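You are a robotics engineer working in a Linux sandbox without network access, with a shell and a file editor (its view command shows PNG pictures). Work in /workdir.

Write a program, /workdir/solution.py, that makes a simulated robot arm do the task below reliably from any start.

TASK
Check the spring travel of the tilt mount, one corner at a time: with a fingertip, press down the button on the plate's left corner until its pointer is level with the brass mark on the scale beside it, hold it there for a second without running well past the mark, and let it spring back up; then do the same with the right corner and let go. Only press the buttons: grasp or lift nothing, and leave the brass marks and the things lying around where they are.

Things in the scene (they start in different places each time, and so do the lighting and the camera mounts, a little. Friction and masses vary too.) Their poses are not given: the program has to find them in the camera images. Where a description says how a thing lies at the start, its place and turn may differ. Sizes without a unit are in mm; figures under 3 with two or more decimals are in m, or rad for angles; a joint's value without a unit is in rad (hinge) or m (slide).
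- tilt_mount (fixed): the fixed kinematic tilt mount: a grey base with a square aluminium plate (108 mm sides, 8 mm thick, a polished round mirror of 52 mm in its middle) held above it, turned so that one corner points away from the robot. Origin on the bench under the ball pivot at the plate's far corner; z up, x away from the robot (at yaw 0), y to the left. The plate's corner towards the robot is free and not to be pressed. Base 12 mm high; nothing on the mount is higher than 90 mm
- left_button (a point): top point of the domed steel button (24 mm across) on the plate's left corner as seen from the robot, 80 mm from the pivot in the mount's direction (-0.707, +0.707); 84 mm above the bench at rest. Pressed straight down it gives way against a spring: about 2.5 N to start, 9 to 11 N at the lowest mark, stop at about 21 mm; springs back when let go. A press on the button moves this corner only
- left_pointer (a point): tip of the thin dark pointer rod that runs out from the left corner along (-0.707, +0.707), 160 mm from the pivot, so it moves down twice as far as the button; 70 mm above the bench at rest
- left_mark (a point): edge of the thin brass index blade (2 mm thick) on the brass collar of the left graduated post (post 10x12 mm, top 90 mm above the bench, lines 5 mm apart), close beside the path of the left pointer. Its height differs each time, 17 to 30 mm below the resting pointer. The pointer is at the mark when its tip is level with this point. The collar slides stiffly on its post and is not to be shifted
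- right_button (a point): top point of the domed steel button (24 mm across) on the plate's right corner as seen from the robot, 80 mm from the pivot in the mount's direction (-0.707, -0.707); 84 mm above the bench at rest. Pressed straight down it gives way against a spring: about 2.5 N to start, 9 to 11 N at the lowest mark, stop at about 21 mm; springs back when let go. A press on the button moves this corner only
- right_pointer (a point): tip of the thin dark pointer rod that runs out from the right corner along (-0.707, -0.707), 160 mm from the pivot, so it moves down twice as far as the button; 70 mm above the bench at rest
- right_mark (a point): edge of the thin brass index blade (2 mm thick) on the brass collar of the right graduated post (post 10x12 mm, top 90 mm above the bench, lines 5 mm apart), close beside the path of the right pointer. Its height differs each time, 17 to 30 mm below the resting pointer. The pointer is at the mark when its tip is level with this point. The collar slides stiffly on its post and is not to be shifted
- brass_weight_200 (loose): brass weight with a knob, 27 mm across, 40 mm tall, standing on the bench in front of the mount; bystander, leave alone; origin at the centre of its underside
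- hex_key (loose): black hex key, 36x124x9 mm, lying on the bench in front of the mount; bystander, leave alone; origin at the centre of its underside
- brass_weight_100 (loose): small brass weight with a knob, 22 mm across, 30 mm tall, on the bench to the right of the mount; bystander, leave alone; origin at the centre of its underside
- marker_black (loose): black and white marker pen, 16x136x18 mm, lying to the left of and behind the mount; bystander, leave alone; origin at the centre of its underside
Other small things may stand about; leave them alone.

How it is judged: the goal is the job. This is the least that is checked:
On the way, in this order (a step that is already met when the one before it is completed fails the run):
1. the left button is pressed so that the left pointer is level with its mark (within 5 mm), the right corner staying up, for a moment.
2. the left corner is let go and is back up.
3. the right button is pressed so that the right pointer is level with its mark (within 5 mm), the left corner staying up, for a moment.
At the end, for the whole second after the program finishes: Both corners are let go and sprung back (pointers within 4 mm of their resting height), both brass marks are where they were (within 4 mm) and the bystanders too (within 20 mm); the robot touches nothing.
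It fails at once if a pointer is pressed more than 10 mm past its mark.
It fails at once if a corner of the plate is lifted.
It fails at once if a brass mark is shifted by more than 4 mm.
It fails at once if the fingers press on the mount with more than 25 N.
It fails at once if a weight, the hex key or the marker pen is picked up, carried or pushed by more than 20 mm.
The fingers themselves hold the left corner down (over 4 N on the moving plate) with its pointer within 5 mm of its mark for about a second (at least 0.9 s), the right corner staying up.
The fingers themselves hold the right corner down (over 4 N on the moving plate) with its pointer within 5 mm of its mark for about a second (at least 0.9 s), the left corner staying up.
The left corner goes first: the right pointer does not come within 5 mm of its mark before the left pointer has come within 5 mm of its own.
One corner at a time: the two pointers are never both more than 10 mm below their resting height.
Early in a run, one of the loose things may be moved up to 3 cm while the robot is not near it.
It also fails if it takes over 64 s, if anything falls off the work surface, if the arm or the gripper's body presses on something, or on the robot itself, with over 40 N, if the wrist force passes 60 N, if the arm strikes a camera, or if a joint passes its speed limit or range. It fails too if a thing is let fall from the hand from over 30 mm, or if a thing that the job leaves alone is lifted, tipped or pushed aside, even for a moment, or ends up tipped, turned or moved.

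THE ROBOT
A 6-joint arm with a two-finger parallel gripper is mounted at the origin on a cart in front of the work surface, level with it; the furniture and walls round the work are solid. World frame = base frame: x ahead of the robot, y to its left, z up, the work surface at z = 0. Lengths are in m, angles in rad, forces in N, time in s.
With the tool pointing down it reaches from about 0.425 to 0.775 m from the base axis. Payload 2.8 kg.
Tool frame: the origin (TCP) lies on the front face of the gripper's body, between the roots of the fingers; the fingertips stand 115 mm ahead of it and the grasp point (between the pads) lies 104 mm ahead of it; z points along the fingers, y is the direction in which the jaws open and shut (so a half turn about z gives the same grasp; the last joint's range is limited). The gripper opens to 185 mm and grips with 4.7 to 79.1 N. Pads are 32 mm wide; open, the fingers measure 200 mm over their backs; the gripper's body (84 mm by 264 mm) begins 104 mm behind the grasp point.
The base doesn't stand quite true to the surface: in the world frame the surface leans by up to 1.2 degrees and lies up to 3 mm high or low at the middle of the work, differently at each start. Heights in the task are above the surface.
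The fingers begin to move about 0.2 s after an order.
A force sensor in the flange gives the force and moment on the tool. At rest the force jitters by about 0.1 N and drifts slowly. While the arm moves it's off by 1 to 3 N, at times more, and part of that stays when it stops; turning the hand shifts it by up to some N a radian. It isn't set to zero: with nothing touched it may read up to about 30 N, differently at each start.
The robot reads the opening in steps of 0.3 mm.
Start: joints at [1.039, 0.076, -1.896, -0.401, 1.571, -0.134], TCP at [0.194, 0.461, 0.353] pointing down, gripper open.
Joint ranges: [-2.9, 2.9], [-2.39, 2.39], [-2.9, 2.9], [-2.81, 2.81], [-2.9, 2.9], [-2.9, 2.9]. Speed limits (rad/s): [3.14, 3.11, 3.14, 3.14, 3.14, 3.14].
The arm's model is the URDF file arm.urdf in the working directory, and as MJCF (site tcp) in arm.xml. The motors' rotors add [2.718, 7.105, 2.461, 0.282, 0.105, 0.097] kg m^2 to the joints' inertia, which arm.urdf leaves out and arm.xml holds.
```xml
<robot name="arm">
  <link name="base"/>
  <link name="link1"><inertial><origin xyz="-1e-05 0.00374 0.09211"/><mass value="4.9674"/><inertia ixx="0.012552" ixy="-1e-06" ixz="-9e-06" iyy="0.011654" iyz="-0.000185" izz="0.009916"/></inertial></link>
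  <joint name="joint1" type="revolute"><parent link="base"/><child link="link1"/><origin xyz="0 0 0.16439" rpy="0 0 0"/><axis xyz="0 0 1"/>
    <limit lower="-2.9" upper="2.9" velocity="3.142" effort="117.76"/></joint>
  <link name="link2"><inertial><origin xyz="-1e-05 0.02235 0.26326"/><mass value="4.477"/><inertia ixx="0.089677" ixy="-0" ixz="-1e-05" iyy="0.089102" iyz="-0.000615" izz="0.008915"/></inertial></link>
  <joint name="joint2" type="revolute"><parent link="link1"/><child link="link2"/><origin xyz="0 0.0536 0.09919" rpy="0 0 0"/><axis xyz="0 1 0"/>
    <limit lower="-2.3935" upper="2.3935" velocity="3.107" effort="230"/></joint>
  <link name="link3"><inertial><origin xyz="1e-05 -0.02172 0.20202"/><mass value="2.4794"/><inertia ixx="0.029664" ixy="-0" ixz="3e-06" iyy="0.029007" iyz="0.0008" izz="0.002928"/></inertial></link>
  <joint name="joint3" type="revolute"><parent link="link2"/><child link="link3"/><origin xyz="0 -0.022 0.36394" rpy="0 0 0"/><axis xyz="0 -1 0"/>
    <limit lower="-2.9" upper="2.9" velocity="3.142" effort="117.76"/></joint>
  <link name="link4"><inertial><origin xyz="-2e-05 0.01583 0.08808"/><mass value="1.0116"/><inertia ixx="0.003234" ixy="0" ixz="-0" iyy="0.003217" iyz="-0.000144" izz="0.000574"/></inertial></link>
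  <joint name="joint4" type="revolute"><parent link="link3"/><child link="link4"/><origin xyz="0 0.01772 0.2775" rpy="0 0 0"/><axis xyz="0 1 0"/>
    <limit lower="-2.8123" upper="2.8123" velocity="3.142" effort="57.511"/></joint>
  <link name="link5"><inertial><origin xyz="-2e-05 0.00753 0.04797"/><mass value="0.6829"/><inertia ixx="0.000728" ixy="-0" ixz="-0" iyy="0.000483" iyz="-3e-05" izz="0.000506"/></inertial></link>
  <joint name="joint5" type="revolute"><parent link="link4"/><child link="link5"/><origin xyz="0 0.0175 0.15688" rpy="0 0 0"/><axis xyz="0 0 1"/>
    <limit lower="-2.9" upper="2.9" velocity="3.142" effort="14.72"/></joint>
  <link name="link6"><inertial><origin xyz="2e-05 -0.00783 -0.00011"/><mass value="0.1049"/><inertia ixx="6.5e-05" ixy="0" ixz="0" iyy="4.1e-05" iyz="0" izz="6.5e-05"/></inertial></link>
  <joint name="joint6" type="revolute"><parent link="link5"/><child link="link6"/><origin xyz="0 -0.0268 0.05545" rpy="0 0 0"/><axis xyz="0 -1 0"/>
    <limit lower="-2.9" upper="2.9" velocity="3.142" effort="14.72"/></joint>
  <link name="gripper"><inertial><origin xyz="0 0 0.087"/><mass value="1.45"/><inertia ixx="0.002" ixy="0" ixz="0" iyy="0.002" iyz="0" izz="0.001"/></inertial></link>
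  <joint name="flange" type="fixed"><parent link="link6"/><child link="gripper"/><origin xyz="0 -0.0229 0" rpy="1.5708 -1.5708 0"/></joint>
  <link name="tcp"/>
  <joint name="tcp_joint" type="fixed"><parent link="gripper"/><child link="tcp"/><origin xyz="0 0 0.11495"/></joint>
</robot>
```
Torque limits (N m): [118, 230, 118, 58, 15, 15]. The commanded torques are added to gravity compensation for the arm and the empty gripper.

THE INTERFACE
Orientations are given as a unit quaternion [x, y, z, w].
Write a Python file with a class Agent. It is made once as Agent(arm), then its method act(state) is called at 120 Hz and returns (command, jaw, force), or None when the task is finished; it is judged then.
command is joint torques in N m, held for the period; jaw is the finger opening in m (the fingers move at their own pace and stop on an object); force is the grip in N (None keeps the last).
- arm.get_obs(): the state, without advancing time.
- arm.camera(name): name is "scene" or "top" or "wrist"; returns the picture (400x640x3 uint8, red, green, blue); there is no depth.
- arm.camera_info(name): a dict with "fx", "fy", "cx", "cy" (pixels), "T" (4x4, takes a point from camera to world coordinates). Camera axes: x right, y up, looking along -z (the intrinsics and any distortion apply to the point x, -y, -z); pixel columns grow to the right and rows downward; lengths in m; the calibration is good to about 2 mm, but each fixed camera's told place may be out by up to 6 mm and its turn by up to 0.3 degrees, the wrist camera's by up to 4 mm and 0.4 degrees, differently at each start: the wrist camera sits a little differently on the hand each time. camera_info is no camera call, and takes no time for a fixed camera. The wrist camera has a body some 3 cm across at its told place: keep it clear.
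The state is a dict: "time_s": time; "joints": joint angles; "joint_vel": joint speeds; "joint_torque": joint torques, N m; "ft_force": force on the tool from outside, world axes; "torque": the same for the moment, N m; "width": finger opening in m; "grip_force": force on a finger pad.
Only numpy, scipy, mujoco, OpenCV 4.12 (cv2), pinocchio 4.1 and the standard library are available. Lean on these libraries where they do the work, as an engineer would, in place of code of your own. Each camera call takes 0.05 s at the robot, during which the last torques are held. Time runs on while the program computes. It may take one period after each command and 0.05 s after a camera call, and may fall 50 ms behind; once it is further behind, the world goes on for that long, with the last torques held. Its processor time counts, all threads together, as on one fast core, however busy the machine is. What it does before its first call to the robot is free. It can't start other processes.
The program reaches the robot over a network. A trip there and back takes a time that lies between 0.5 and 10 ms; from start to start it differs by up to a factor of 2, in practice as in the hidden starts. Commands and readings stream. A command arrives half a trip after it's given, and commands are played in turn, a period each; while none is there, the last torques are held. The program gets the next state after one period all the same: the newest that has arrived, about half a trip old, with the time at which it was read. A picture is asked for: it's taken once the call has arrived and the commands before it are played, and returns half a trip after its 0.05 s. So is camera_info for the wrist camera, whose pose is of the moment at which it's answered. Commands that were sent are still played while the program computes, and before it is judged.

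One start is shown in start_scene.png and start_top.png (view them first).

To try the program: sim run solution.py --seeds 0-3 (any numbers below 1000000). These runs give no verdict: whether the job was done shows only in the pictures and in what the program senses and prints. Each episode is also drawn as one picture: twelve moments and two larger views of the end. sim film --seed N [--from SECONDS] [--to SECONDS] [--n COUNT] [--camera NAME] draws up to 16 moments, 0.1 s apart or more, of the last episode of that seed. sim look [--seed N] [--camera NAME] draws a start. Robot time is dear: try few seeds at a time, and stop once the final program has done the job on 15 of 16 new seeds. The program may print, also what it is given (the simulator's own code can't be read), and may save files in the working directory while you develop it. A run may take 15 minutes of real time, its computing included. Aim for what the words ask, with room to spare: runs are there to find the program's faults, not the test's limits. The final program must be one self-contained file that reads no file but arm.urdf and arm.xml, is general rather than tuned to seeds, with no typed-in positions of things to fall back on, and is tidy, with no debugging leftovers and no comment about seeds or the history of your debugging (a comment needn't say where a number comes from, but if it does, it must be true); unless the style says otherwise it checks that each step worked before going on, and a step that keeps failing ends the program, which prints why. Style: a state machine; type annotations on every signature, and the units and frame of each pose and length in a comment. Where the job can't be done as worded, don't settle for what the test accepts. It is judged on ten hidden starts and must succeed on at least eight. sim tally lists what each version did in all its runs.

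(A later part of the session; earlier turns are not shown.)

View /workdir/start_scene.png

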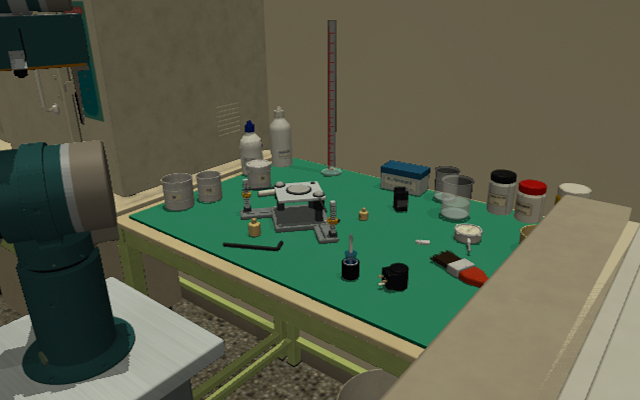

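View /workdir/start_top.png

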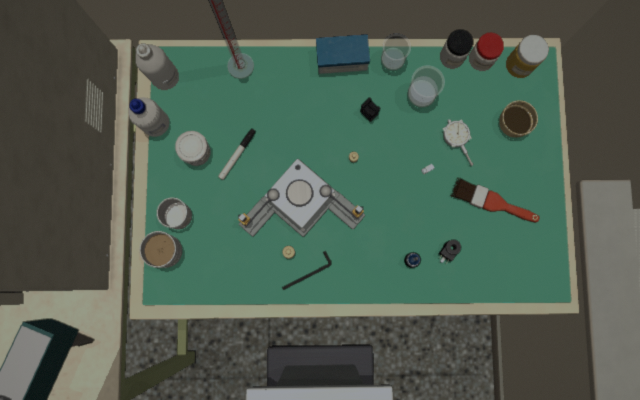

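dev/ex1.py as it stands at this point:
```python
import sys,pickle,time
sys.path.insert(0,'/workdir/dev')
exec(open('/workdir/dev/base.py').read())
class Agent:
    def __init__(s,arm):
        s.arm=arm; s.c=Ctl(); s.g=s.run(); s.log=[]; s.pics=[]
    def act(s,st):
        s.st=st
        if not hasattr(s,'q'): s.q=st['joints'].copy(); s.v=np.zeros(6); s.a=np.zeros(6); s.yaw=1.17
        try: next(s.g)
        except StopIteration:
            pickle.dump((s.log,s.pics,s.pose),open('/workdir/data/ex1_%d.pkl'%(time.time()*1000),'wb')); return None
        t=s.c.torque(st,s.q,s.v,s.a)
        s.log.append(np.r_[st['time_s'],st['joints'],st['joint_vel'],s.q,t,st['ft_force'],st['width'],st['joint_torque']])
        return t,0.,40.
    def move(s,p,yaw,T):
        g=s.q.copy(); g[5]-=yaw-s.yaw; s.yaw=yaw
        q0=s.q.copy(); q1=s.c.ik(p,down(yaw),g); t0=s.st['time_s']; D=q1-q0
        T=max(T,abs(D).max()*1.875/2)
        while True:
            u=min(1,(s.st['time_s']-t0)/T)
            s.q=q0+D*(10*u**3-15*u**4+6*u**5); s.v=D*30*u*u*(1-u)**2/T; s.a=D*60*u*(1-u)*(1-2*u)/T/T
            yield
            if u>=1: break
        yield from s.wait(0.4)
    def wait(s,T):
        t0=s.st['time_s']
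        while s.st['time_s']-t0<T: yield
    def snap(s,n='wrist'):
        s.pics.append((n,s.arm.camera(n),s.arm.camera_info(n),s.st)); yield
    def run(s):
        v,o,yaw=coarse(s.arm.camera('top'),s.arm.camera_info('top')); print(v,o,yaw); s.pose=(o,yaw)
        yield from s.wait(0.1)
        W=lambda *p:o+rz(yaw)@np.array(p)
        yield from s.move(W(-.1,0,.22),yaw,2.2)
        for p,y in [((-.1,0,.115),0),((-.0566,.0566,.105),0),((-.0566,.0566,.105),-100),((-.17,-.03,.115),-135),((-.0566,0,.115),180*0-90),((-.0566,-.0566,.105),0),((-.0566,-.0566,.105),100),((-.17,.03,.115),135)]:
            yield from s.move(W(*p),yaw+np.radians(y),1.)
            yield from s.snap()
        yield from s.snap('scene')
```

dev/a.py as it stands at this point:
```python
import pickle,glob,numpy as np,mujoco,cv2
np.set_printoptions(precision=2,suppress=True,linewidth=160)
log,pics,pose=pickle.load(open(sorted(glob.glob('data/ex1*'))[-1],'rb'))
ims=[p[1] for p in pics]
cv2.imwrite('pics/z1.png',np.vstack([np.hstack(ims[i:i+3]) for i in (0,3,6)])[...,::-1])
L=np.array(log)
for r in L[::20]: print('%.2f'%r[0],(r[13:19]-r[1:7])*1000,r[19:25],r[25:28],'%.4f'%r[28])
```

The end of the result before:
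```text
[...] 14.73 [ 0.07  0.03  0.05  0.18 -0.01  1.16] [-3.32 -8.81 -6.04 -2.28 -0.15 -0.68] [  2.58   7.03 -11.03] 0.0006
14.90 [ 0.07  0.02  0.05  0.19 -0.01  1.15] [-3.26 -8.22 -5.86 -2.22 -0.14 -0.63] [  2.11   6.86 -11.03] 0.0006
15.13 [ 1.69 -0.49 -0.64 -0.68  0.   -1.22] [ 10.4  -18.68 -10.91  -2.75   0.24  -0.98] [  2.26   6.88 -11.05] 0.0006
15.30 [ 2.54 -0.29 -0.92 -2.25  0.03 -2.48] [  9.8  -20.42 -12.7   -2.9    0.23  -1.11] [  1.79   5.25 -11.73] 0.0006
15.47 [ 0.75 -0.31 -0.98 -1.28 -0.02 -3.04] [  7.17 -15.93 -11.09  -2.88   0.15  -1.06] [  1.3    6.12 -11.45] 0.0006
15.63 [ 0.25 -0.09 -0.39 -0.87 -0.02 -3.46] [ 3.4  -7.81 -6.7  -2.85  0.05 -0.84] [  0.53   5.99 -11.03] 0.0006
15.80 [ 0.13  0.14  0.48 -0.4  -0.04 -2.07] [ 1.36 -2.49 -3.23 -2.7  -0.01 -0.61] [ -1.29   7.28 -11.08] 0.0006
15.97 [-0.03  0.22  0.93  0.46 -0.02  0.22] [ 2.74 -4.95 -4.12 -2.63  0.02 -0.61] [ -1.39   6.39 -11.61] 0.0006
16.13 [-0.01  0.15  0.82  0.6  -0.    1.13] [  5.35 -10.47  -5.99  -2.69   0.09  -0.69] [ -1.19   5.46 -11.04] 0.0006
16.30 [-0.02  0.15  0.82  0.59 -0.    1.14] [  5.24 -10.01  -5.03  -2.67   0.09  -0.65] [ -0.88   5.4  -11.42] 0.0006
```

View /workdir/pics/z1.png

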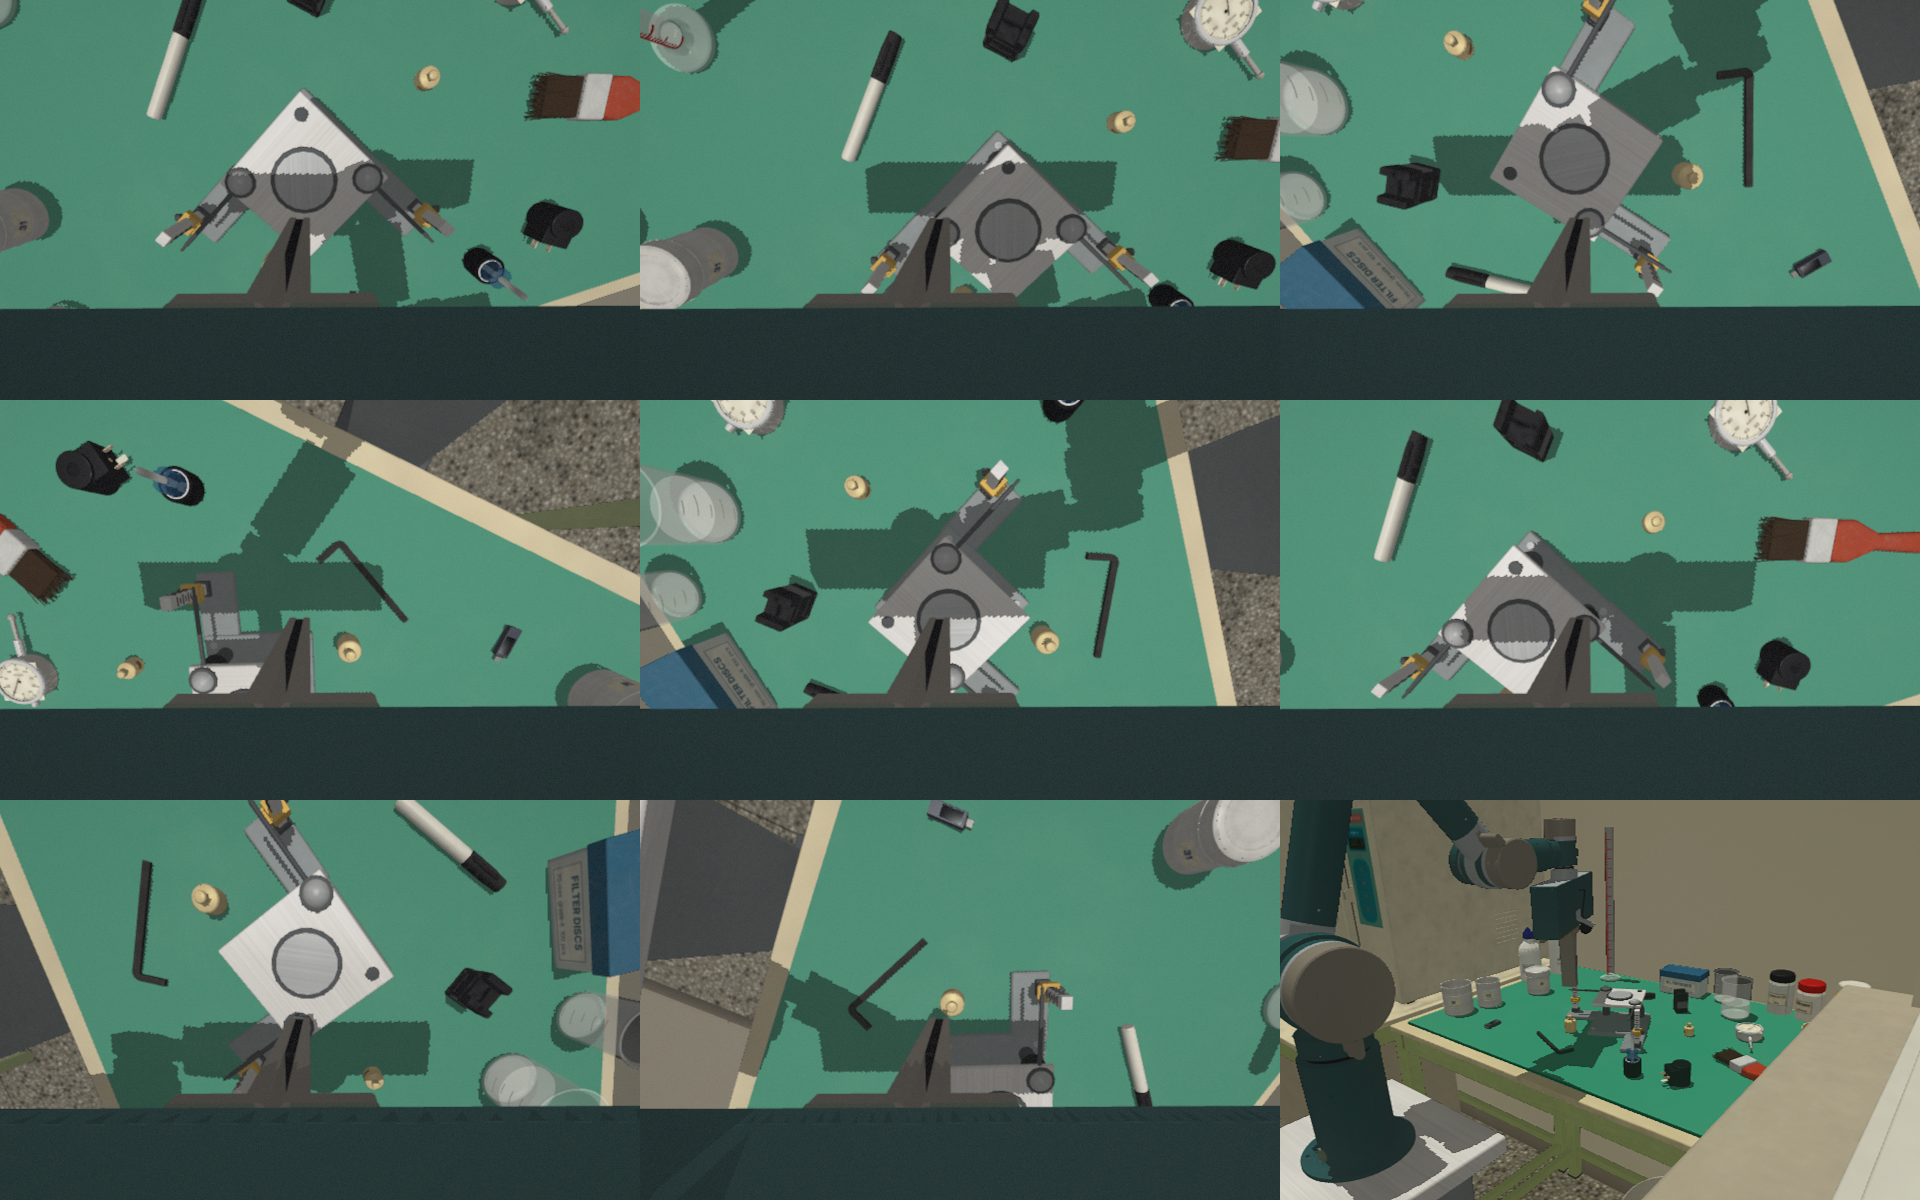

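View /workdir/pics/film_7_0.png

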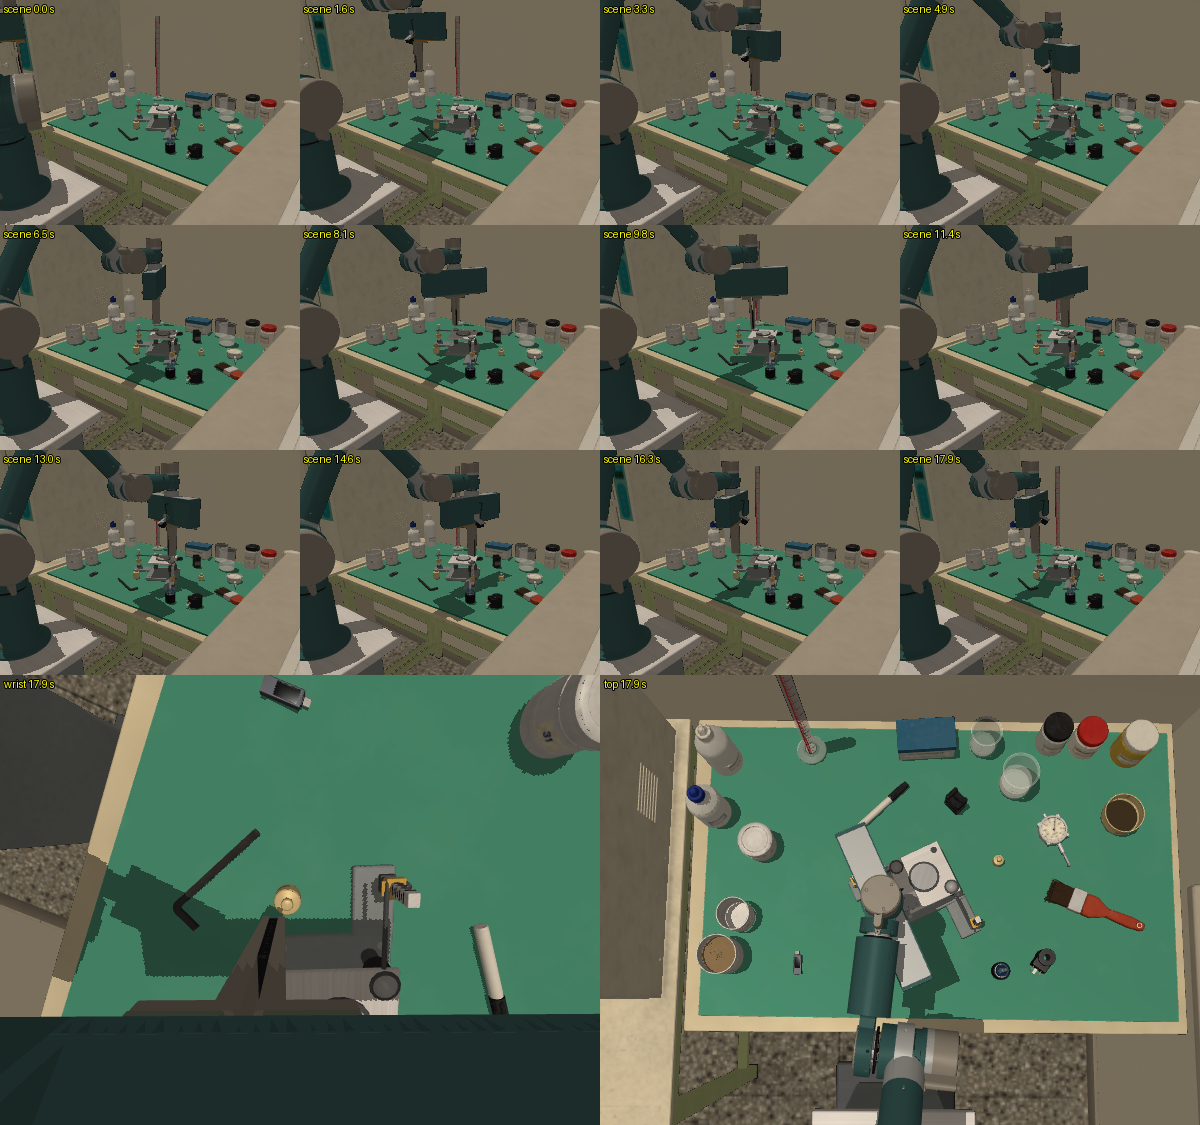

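```bash
cd /workdir; cat > dev/a.py <<'E'
exec(open('dev/base.py').read())
import pickle,glob
log,pics,(o,yaw)=pickle.load(open(sorted(glob.glob('data/ex1*'))[-1],'rb'))
T=[]
for i,s in [(0,1),(0,-1),(1,1),(1,-1),(2,1),(3,-1),(4,-1),(5,1),(7,1)]:
    u,v=project(pics[i][2],o+rz(yaw)@[-.11,.115*s,.06])
    T.append(cv2.resize(cv2.getRectSubPix(pics[i][1],(80,70),(round(u)+.5,round(v)+.5)),None,fx=7,fy=7,interpolation=cv2.INTER_CUBIC))
cv2.imwrite('pics/z1.png',np.vstack([np.hstack(T[i:i+3]) for i in (0,3,6)])[...,::-1])
E
python dev/a.py
```

View /workdir/pics/z1.png

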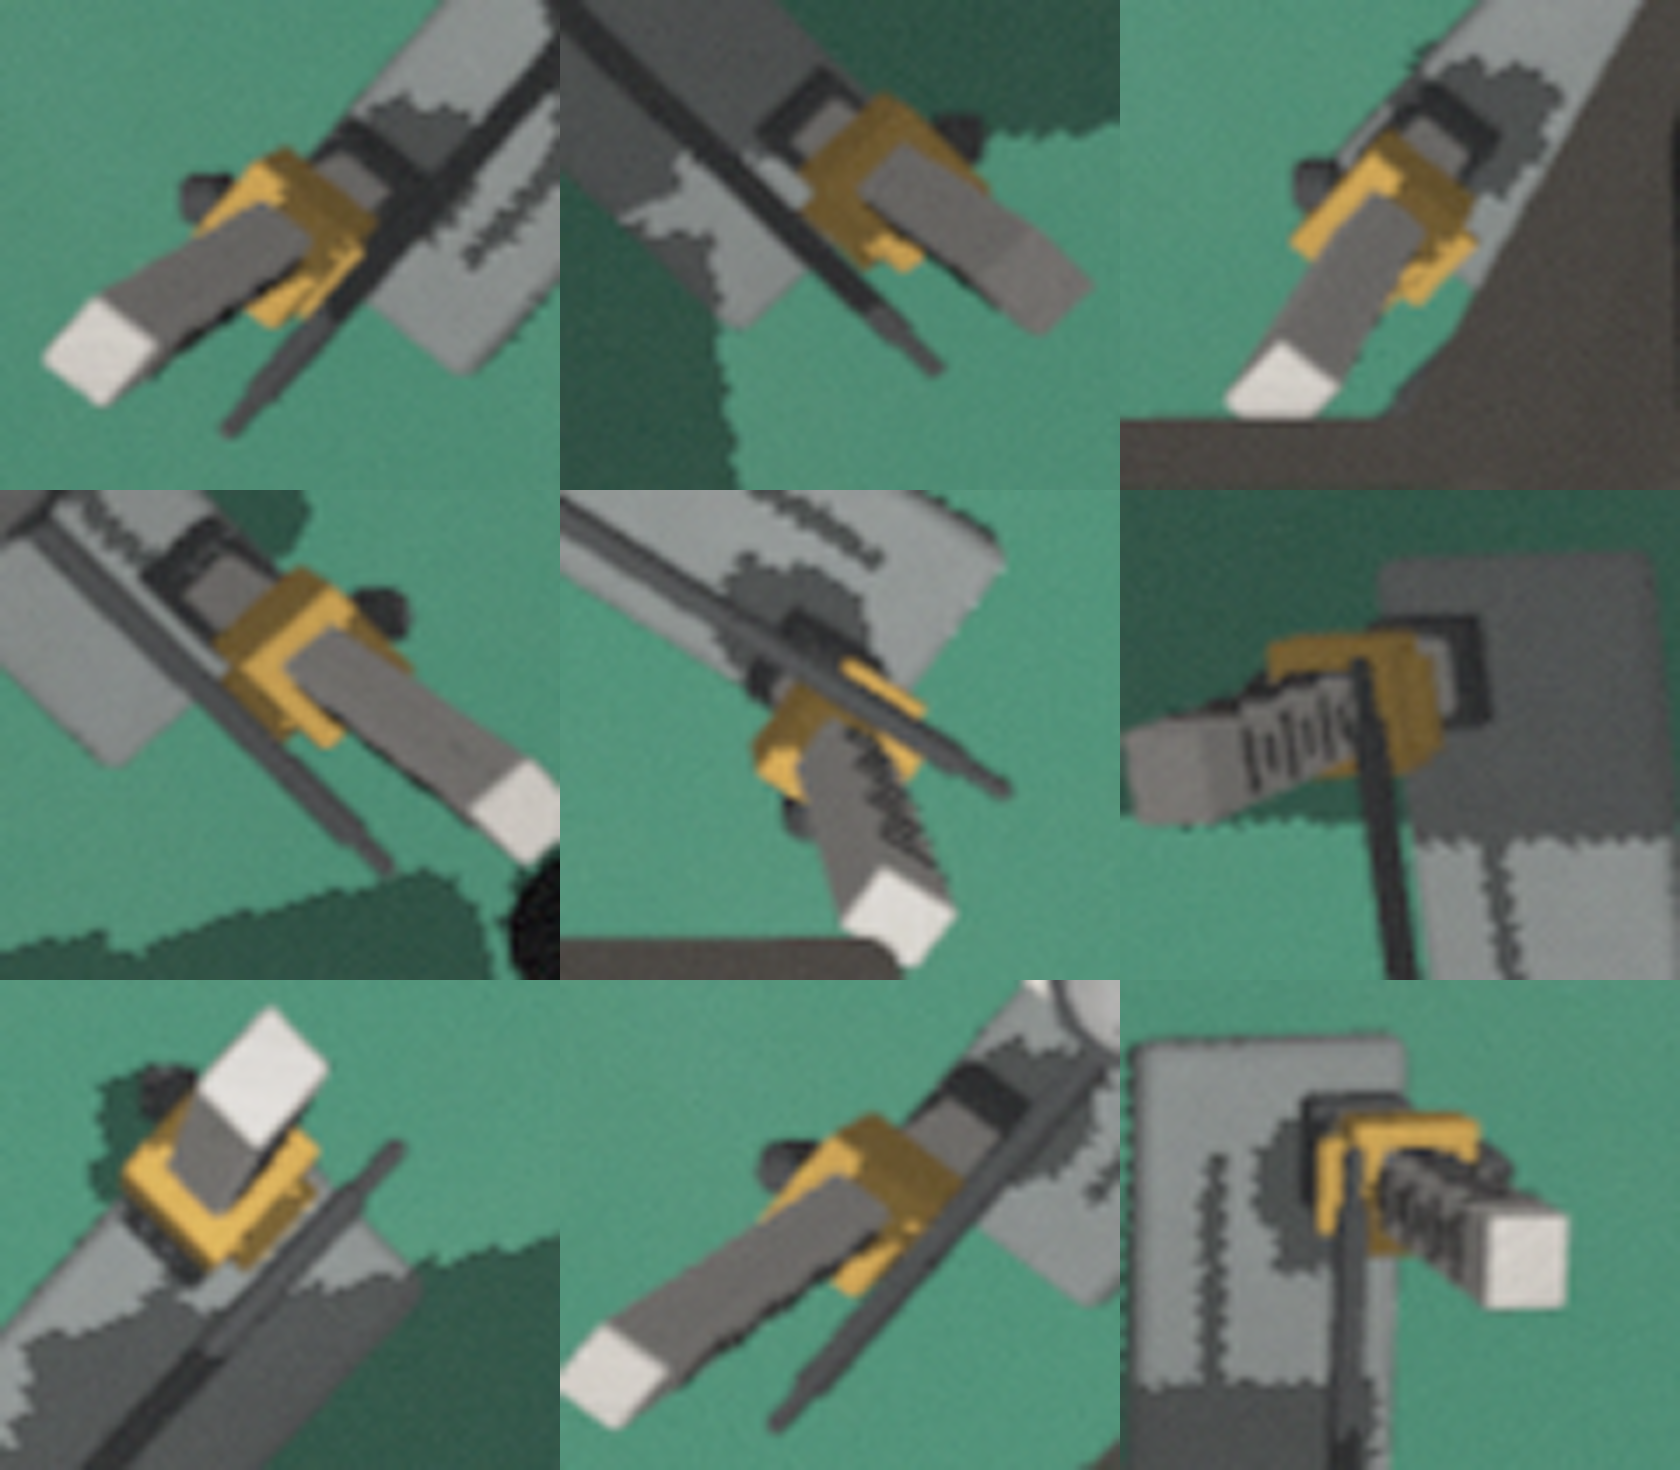

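```bash
cd /workdir; cat > dev/a.py <<'E'
exec(open('dev/base.py').read())
import pickle,glob
log,pics,(o,yaw)=pickle.load(open(sorted(glob.glob('data/ex1*'))[-1],'rb'))
T=[]
for i in [0,2,4,5,6,7]:
    g=np.arange(-.17,.04,.00035); h=np.arange(.11,-.11,-.00035)
    Y,X=np.meshgrid(h,g[::-1])
    uv=project(pics[i][2],o+np.stack([X,Y,X*0+.074],-1)@rz(yaw).T).astype(np.float32)
    im=cv2.remap(pics[i][1],uv,None,cv2.INTER_CUBIC)
    for x,y in [(0,0),(-.0566,0),(-.0566,.0566),(-.0566,-.0566)]:
        cv2.drawMarker(im,(int((.11-y)/.00035),int((.04-x)/.00035)),(255,0,0))
    T.append(im)
cv2.imwrite('pics/z1.png',np.vstack([np.hstack(T[i:i+3]) for i in (0,3)])[...,::-1])
E
python dev/a.py
```

View /workdir/pics/z1.png

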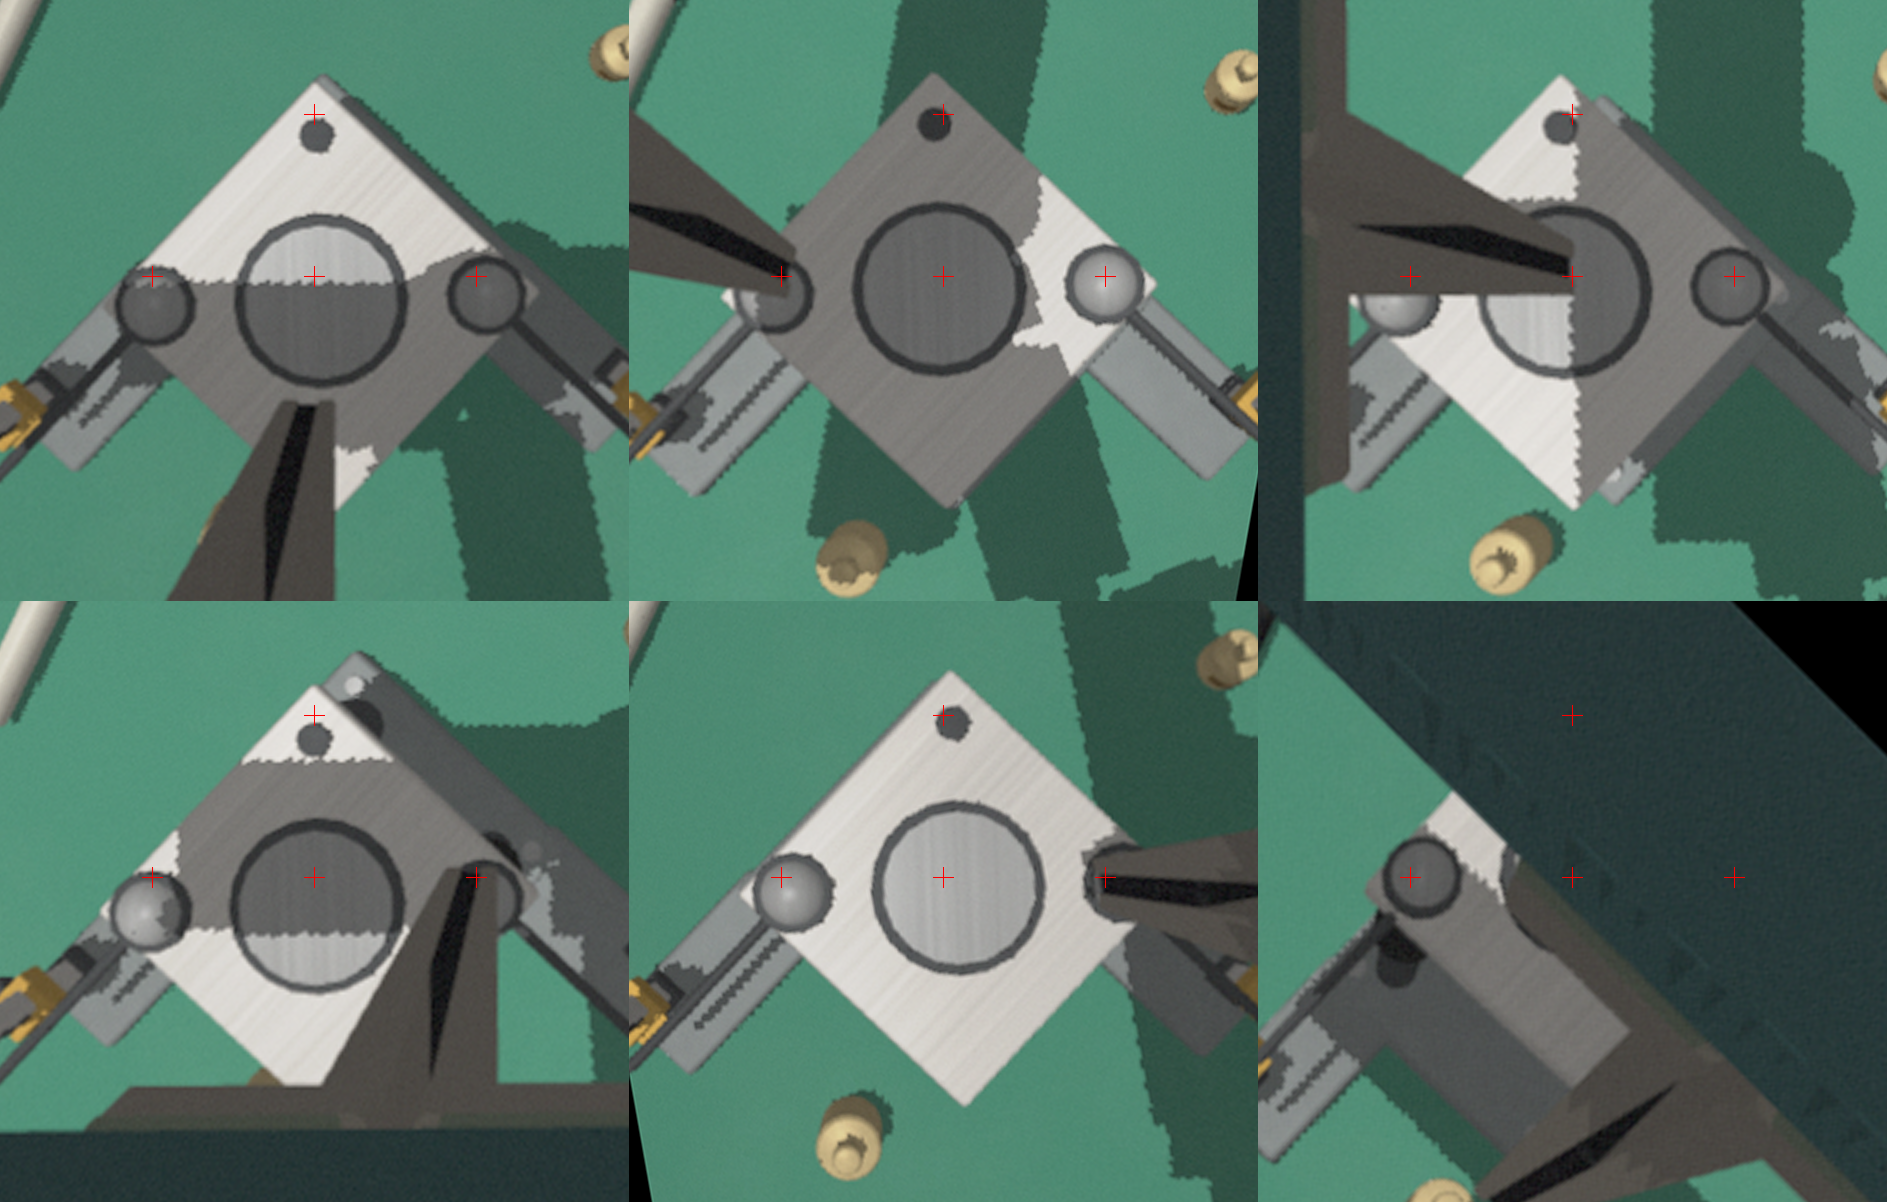

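```bash
cd /workdir; cat > dev/fit.py <<'E'
exec(open('/workdir/dev/base.py').read())
from scipy.optimize import least_squares
from scipy.ndimage import map_coordinates
G0=dict(zr=77.,ri=26.,ro=29.5,zd=75.,rd=6.,zb=76.,rb=13.5,zp=74.,pa=156.,pb=16.,ha=6.,hb=5.,ca=9.,cb=8.,ct=6.,cl=-6.,h0=45.,h1=45.)
def leg(s): return np.array([[-1,s,0],[1,s,0],[0,0,2**.5]])*.5**.5
def circ(c,r,n):
    a=np.arange(n)*2*np.pi/n; N=np.c_[np.cos(a),np.sin(a),0*a]; return c+r*N,np.c_[-N[:,1],N[:,0],0*a],N
def seg(p,q,n,out):
    p=np.array(p,float);q=np.array(q,float);u=np.linspace(.15,.85,n)[:,None]
    return p+u*(q-p),np.tile((q-p)/np.linalg.norm(q-p),(n,1)),np.tile(np.array(out,float),(n,1))
def boxedges(lo,hi,eye,n):
    out=[];B=np.array([lo,hi])
    for k in range(3):
        i,j=[(1,2),(0,2),(0,1)][k]
        for a in (0,1):
            for b in (0,1):
                vi=(eye[i]-B[a,i])*(2*a-1)>0; vj=(eye[j]-B[b,j])*(2*b-1)>0
                if vi!=vj:
                    p=B[0].copy();p[i]=B[a,i];p[j]=B[b,j];q=p.copy();q[k]=B[1,k];o=np.zeros(3)
                    if vi:o[j]=2*b-1
                    else:o[i]=2*a-1
                    if vi:o[:]=0;o[j]=2*b-1
                    out.append(seg(p,q,n,o))
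    return out
def model(g,eye):
    F=[] # P,T,N,channel,sign (outward gradient sign)
    def add(e,ch,sg,L=np.eye(3)): F.append([x@L for x in e]+[np.full(len(e[0]),ch),np.full(len(e[0]),sg)])
    add(circ([-56.57,0,g['zr']],g['ri'],36),0,-1); add(circ([-56.57,0,g['zr']],g['ro'],36),0,1)
    add(circ([0,0,g['zd']],g['rd'],16),0,1)
    for k,s in enumerate((1,-1)):
        L=leg(s); e=L@eye
        add(circ([80,0,g['zb']],g['rb'],20),0,1,L)
        if e[1]<14: add(seg([-14,14,g['zp']],[70,14,g['zp']],12,[0,1,0]),1,1,L)
        for x in boxedges([g['pa']-g['ha'],g['pb']-g['hb'],66],[g['pa']+g['ha'],g['pb']+g['hb'],90],e,6):
            if x[0][:,2].max()>67: add(x,1,1,L)
        h=g['h%d'%k]
        for x in boxedges([g['pa']-g['ca'],g['pb']-g['cb'],h+g['cl']],[g['pa']+g['ca'],g['pb']+g['cb'],h+g['ct']],e,6): add(x,2,-1,L)
    return [np.concatenate(x) for x in zip(*F)]
def chans(im):
    f=im.astype(np.float32); R,G,B=f[...,0],f[...,1],f[...,2]
    return np.stack([np.log(f.sum(2)+30)*60,G-R,np.maximum(R-B,0)])
def cam(info,x):
    T=info['T'];C=np.eye(4);C[:3,:3]=Rotation.from_rotvec(x[9:12]).as_matrix();C[:3,3]=x[6:9]
    M=np.eye(4);M[:3,:3]=Rotation.from_euler('xyz',x[3:6]).as_matrix();M[:3,3]=x[:3]
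    T=np.linalg.inv(M)@T@C;T[:3,3]*=1000
    return dict(info,T=T)
def fit(views,x,g,free,radii,x0=None,verbose=True):
    x0=x.copy() if x0 is None else x0
    sig=np.r_[.01,.01,.005,.012,.012,.05,[.003]*3,[.005]*3]
    for r in radii:
        obs=[]
        for ch,info in views:
            c=cam(info,x);eye=c['T'][:3,3];P,T,N,k,sg=model(g,eye)
            u=project(c,P);t=project(c,P+T)-u;n=np.c_[t[:,1],-t[:,0]];n/=np.linalg.norm(n,axis=1)[:,None]
            n*=np.sign(((project(c,P+N)-u)*n).sum(1))[:,None]
            d=np.arange(-r-1,r+1.01,.25);Q=u[:,None]+d[:,None]*n[:,None]
            pr=map_coordinates(ch,[k[:,None]+0*d,Q[...,1],Q[...,0]],order=1,mode='nearest')
            gr=(pr[:,8:]-pr[:,:-8])*sg[:,None];j=gr.argmax(1);ok=(gr.max(1)>12)&(j>0)&(j<gr.shape[1]-1)&(u[:,1]<292)&(u[:,1]>3)
            obs.append((eye,ok,n,u+d[4:-4][j][:,None]*n))
        def res(p):
            gg=dict(g,**dict(zip(free,p[12:])));R=[]
            for (ch,info),(eye,ok,n,m) in zip(views,obs):
                P=model(gg,eye)[0]
                if len(P)!=len(ok): P=model(g,eye)[0]
                R.append(((project(cam(info,p),P)-m)*n).sum(1)[ok])
            return np.r_[np.concatenate(R),(p[:12]-x0)/sig*.5,(p[12:]-[g[f] for f in free])*.1]
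        s=least_squares(res,np.r_[x,[g[f] for f in free]],loss='cauchy',f_scale=max(.4,r/5),x_scale='jac',max_nfev=8)
        x=s.x[:12];g=dict(g,**dict(zip(free,s.x[12:])))
        if verbose: print(r,len(s.fun),np.median(abs(s.fun)).round(2),(x*1000).round(1),{f:round(float(g[f]),1) for f in free})
    return x,g
def crop(im,info,x,g,P,w=80,h=70,Z=7):
    c=cam(info,x);u,v=np.round(project(c,np.array(P)));u0=u-w//2;v0=v-h//2
    o=cv2.resize(cv2.getRectSubPix(im,(w,h),(u-.5,v-.5)),None,fx=Z,fy=Z,interpolation=cv2.INTER_CUBIC)
    for p in project(c,model(g,c['T'][:3,3])[0]): cv2.circle(o,(int((p[0]-u0+.5)*Z),int((p[1]-v0+.5)*Z)),2,(255,0,0),-1)
    return o
E
cat > dev/a.py <<'E'
exec(open('dev/fit.py').read())
import pickle,glob
np.set_printoptions(suppress=True,linewidth=200)
log,pics,(o,yaw)=pickle.load(open(sorted(glob.glob('data/ex1*'))[-1],'rb'))
V=[(chans(p[1]),p[2]) for p in pics[:8]]
x=np.r_[o+rz(yaw)@[-.005,0,0],0,0,yaw+.025,np.zeros(6)]
x,g=fit(V,x,G0,[],[7,5,3])
x,g=fit(V,x,g,['pa','pb','h0','h1'],[6,4,3])
x,g=fit(V,x,g,[k for k in g if k not in('zp','ct')],[3,2,2])
pickle.dump((x,g),open('data/g.pkl','wb'))
T=[crop(pics[i][1],pics[i][2],x,g,[-105,118*s,60]) for i,s in [(0,1),(0,-1),(1,1),(1,-1),(2,1),(3,-1),(4,-1),(5,1),(7,1)]]
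cv2.imwrite('pics/z1.png',np.vstack([np.hstack(T[i:i+3]) for i in (0,3,6)])[...,::-1])
E
python dev/a.py
```

View /workdir/pics/z1.png

```text
7 1459 0.6 [ 650.9  -73.3    1.6    3.2   44.  -336.9   -2.4    6.4    0.7  -15.1   -5.7   -3.2] {}
5 1453 0.49 [ 651.   -73.5    2.2    1.9   43.2 -337.5   -2.8    5.7    0.6  -12.5   -7.    -4. ] {}
3 1321 0.41 [ 651.2  -73.5    1.5    1.5   42.4 -336.9   -2.8    5.5    0.1  -10.7   -7.1   -3.8] {}
6 1473 0.34 [ 653.9  -73.9    2.    10.3    7.  -338.7   -2.3    3.4   -0.6   -1.7   -5.3   -4.5] {'pa': 159.8, 'pb': 16.0, 'h0': 41.1, 'h1': 42.7}
4 1445 0.27 [ 654.1  -73.9    2.1   10.9    4.8 -338.8   -2.     3.6   -0.6   -2.3   -4.3   -4.4] {'pa': 159.9, 'pb': 16.1, 'h0': 41.4, 'h1': 42.7}
3 1407 0.26 [ 654.2  -74.     2.1   11.3    3.1 -338.8   -1.9    3.6   -0.7   -2.2   -3.8   -4.2] {'pa': 159.9, 'pb': 16.1, 'h0': 41.5, 'h1': 42.7}
3 1419 0.23 [ 653.9  -73.9    1.6   10.6    7.1 -338.5   -2.     3.    -0.8    0.    -4.1   -4. ] {'zr': 77.5, 'ri': 26.0, 'ro': 29.5, 'zd': 75.5, 'rd': 5.8, 'zb': 76.2, 'rb': 13.7, 'pa': 160.0, 'pb': 16.0, 'ha': 5.9, 'hb': 4.9, 'ca': 9.3, 'cb': 8.6, 'cl': -5.0, 'h0': 40.7, 'h1': 41.7}
2 1381 0.24 [ 653.9  -73.9    1.5   10.6    7.4 -338.4   -2.     2.9   -0.8    0.5   -4.2   -3.8] {'zr': 77.4, 'ri': 26.0, 'ro': 29.5, 'zd': 75.6, 'rd': 5.8, 'zb': 76.3, 'rb': 13.7, 'pa': 160.0, 'pb': 16.0, 'ha': 5.9, 'hb': 4.9, 'ca': 9.3, 'cb': 8.6, 'cl': -4.9, 'h0': 40.6, 'h1': 41.5}
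2 1381 0.25 [ 653.9  -73.9    1.4   10.6    7.7 -338.5   -2.     2.9   -0.8    0.5   -4.2   -3.9] {'zr': 77.5, 'ri': 26.0, 'ro': 29.5, 'zd': 75.7, 'rd': 5.8, 'zb': 76.3, 'rb': 13.7, 'pa': 160.0, 'pb': 16.0, 'ha': 5.9, 'hb': 4.9, 'ca': 9.3, 'cb': 8.6, 'cl': -5.0, 'h0': 40.7, 'h1': 41.6}
```

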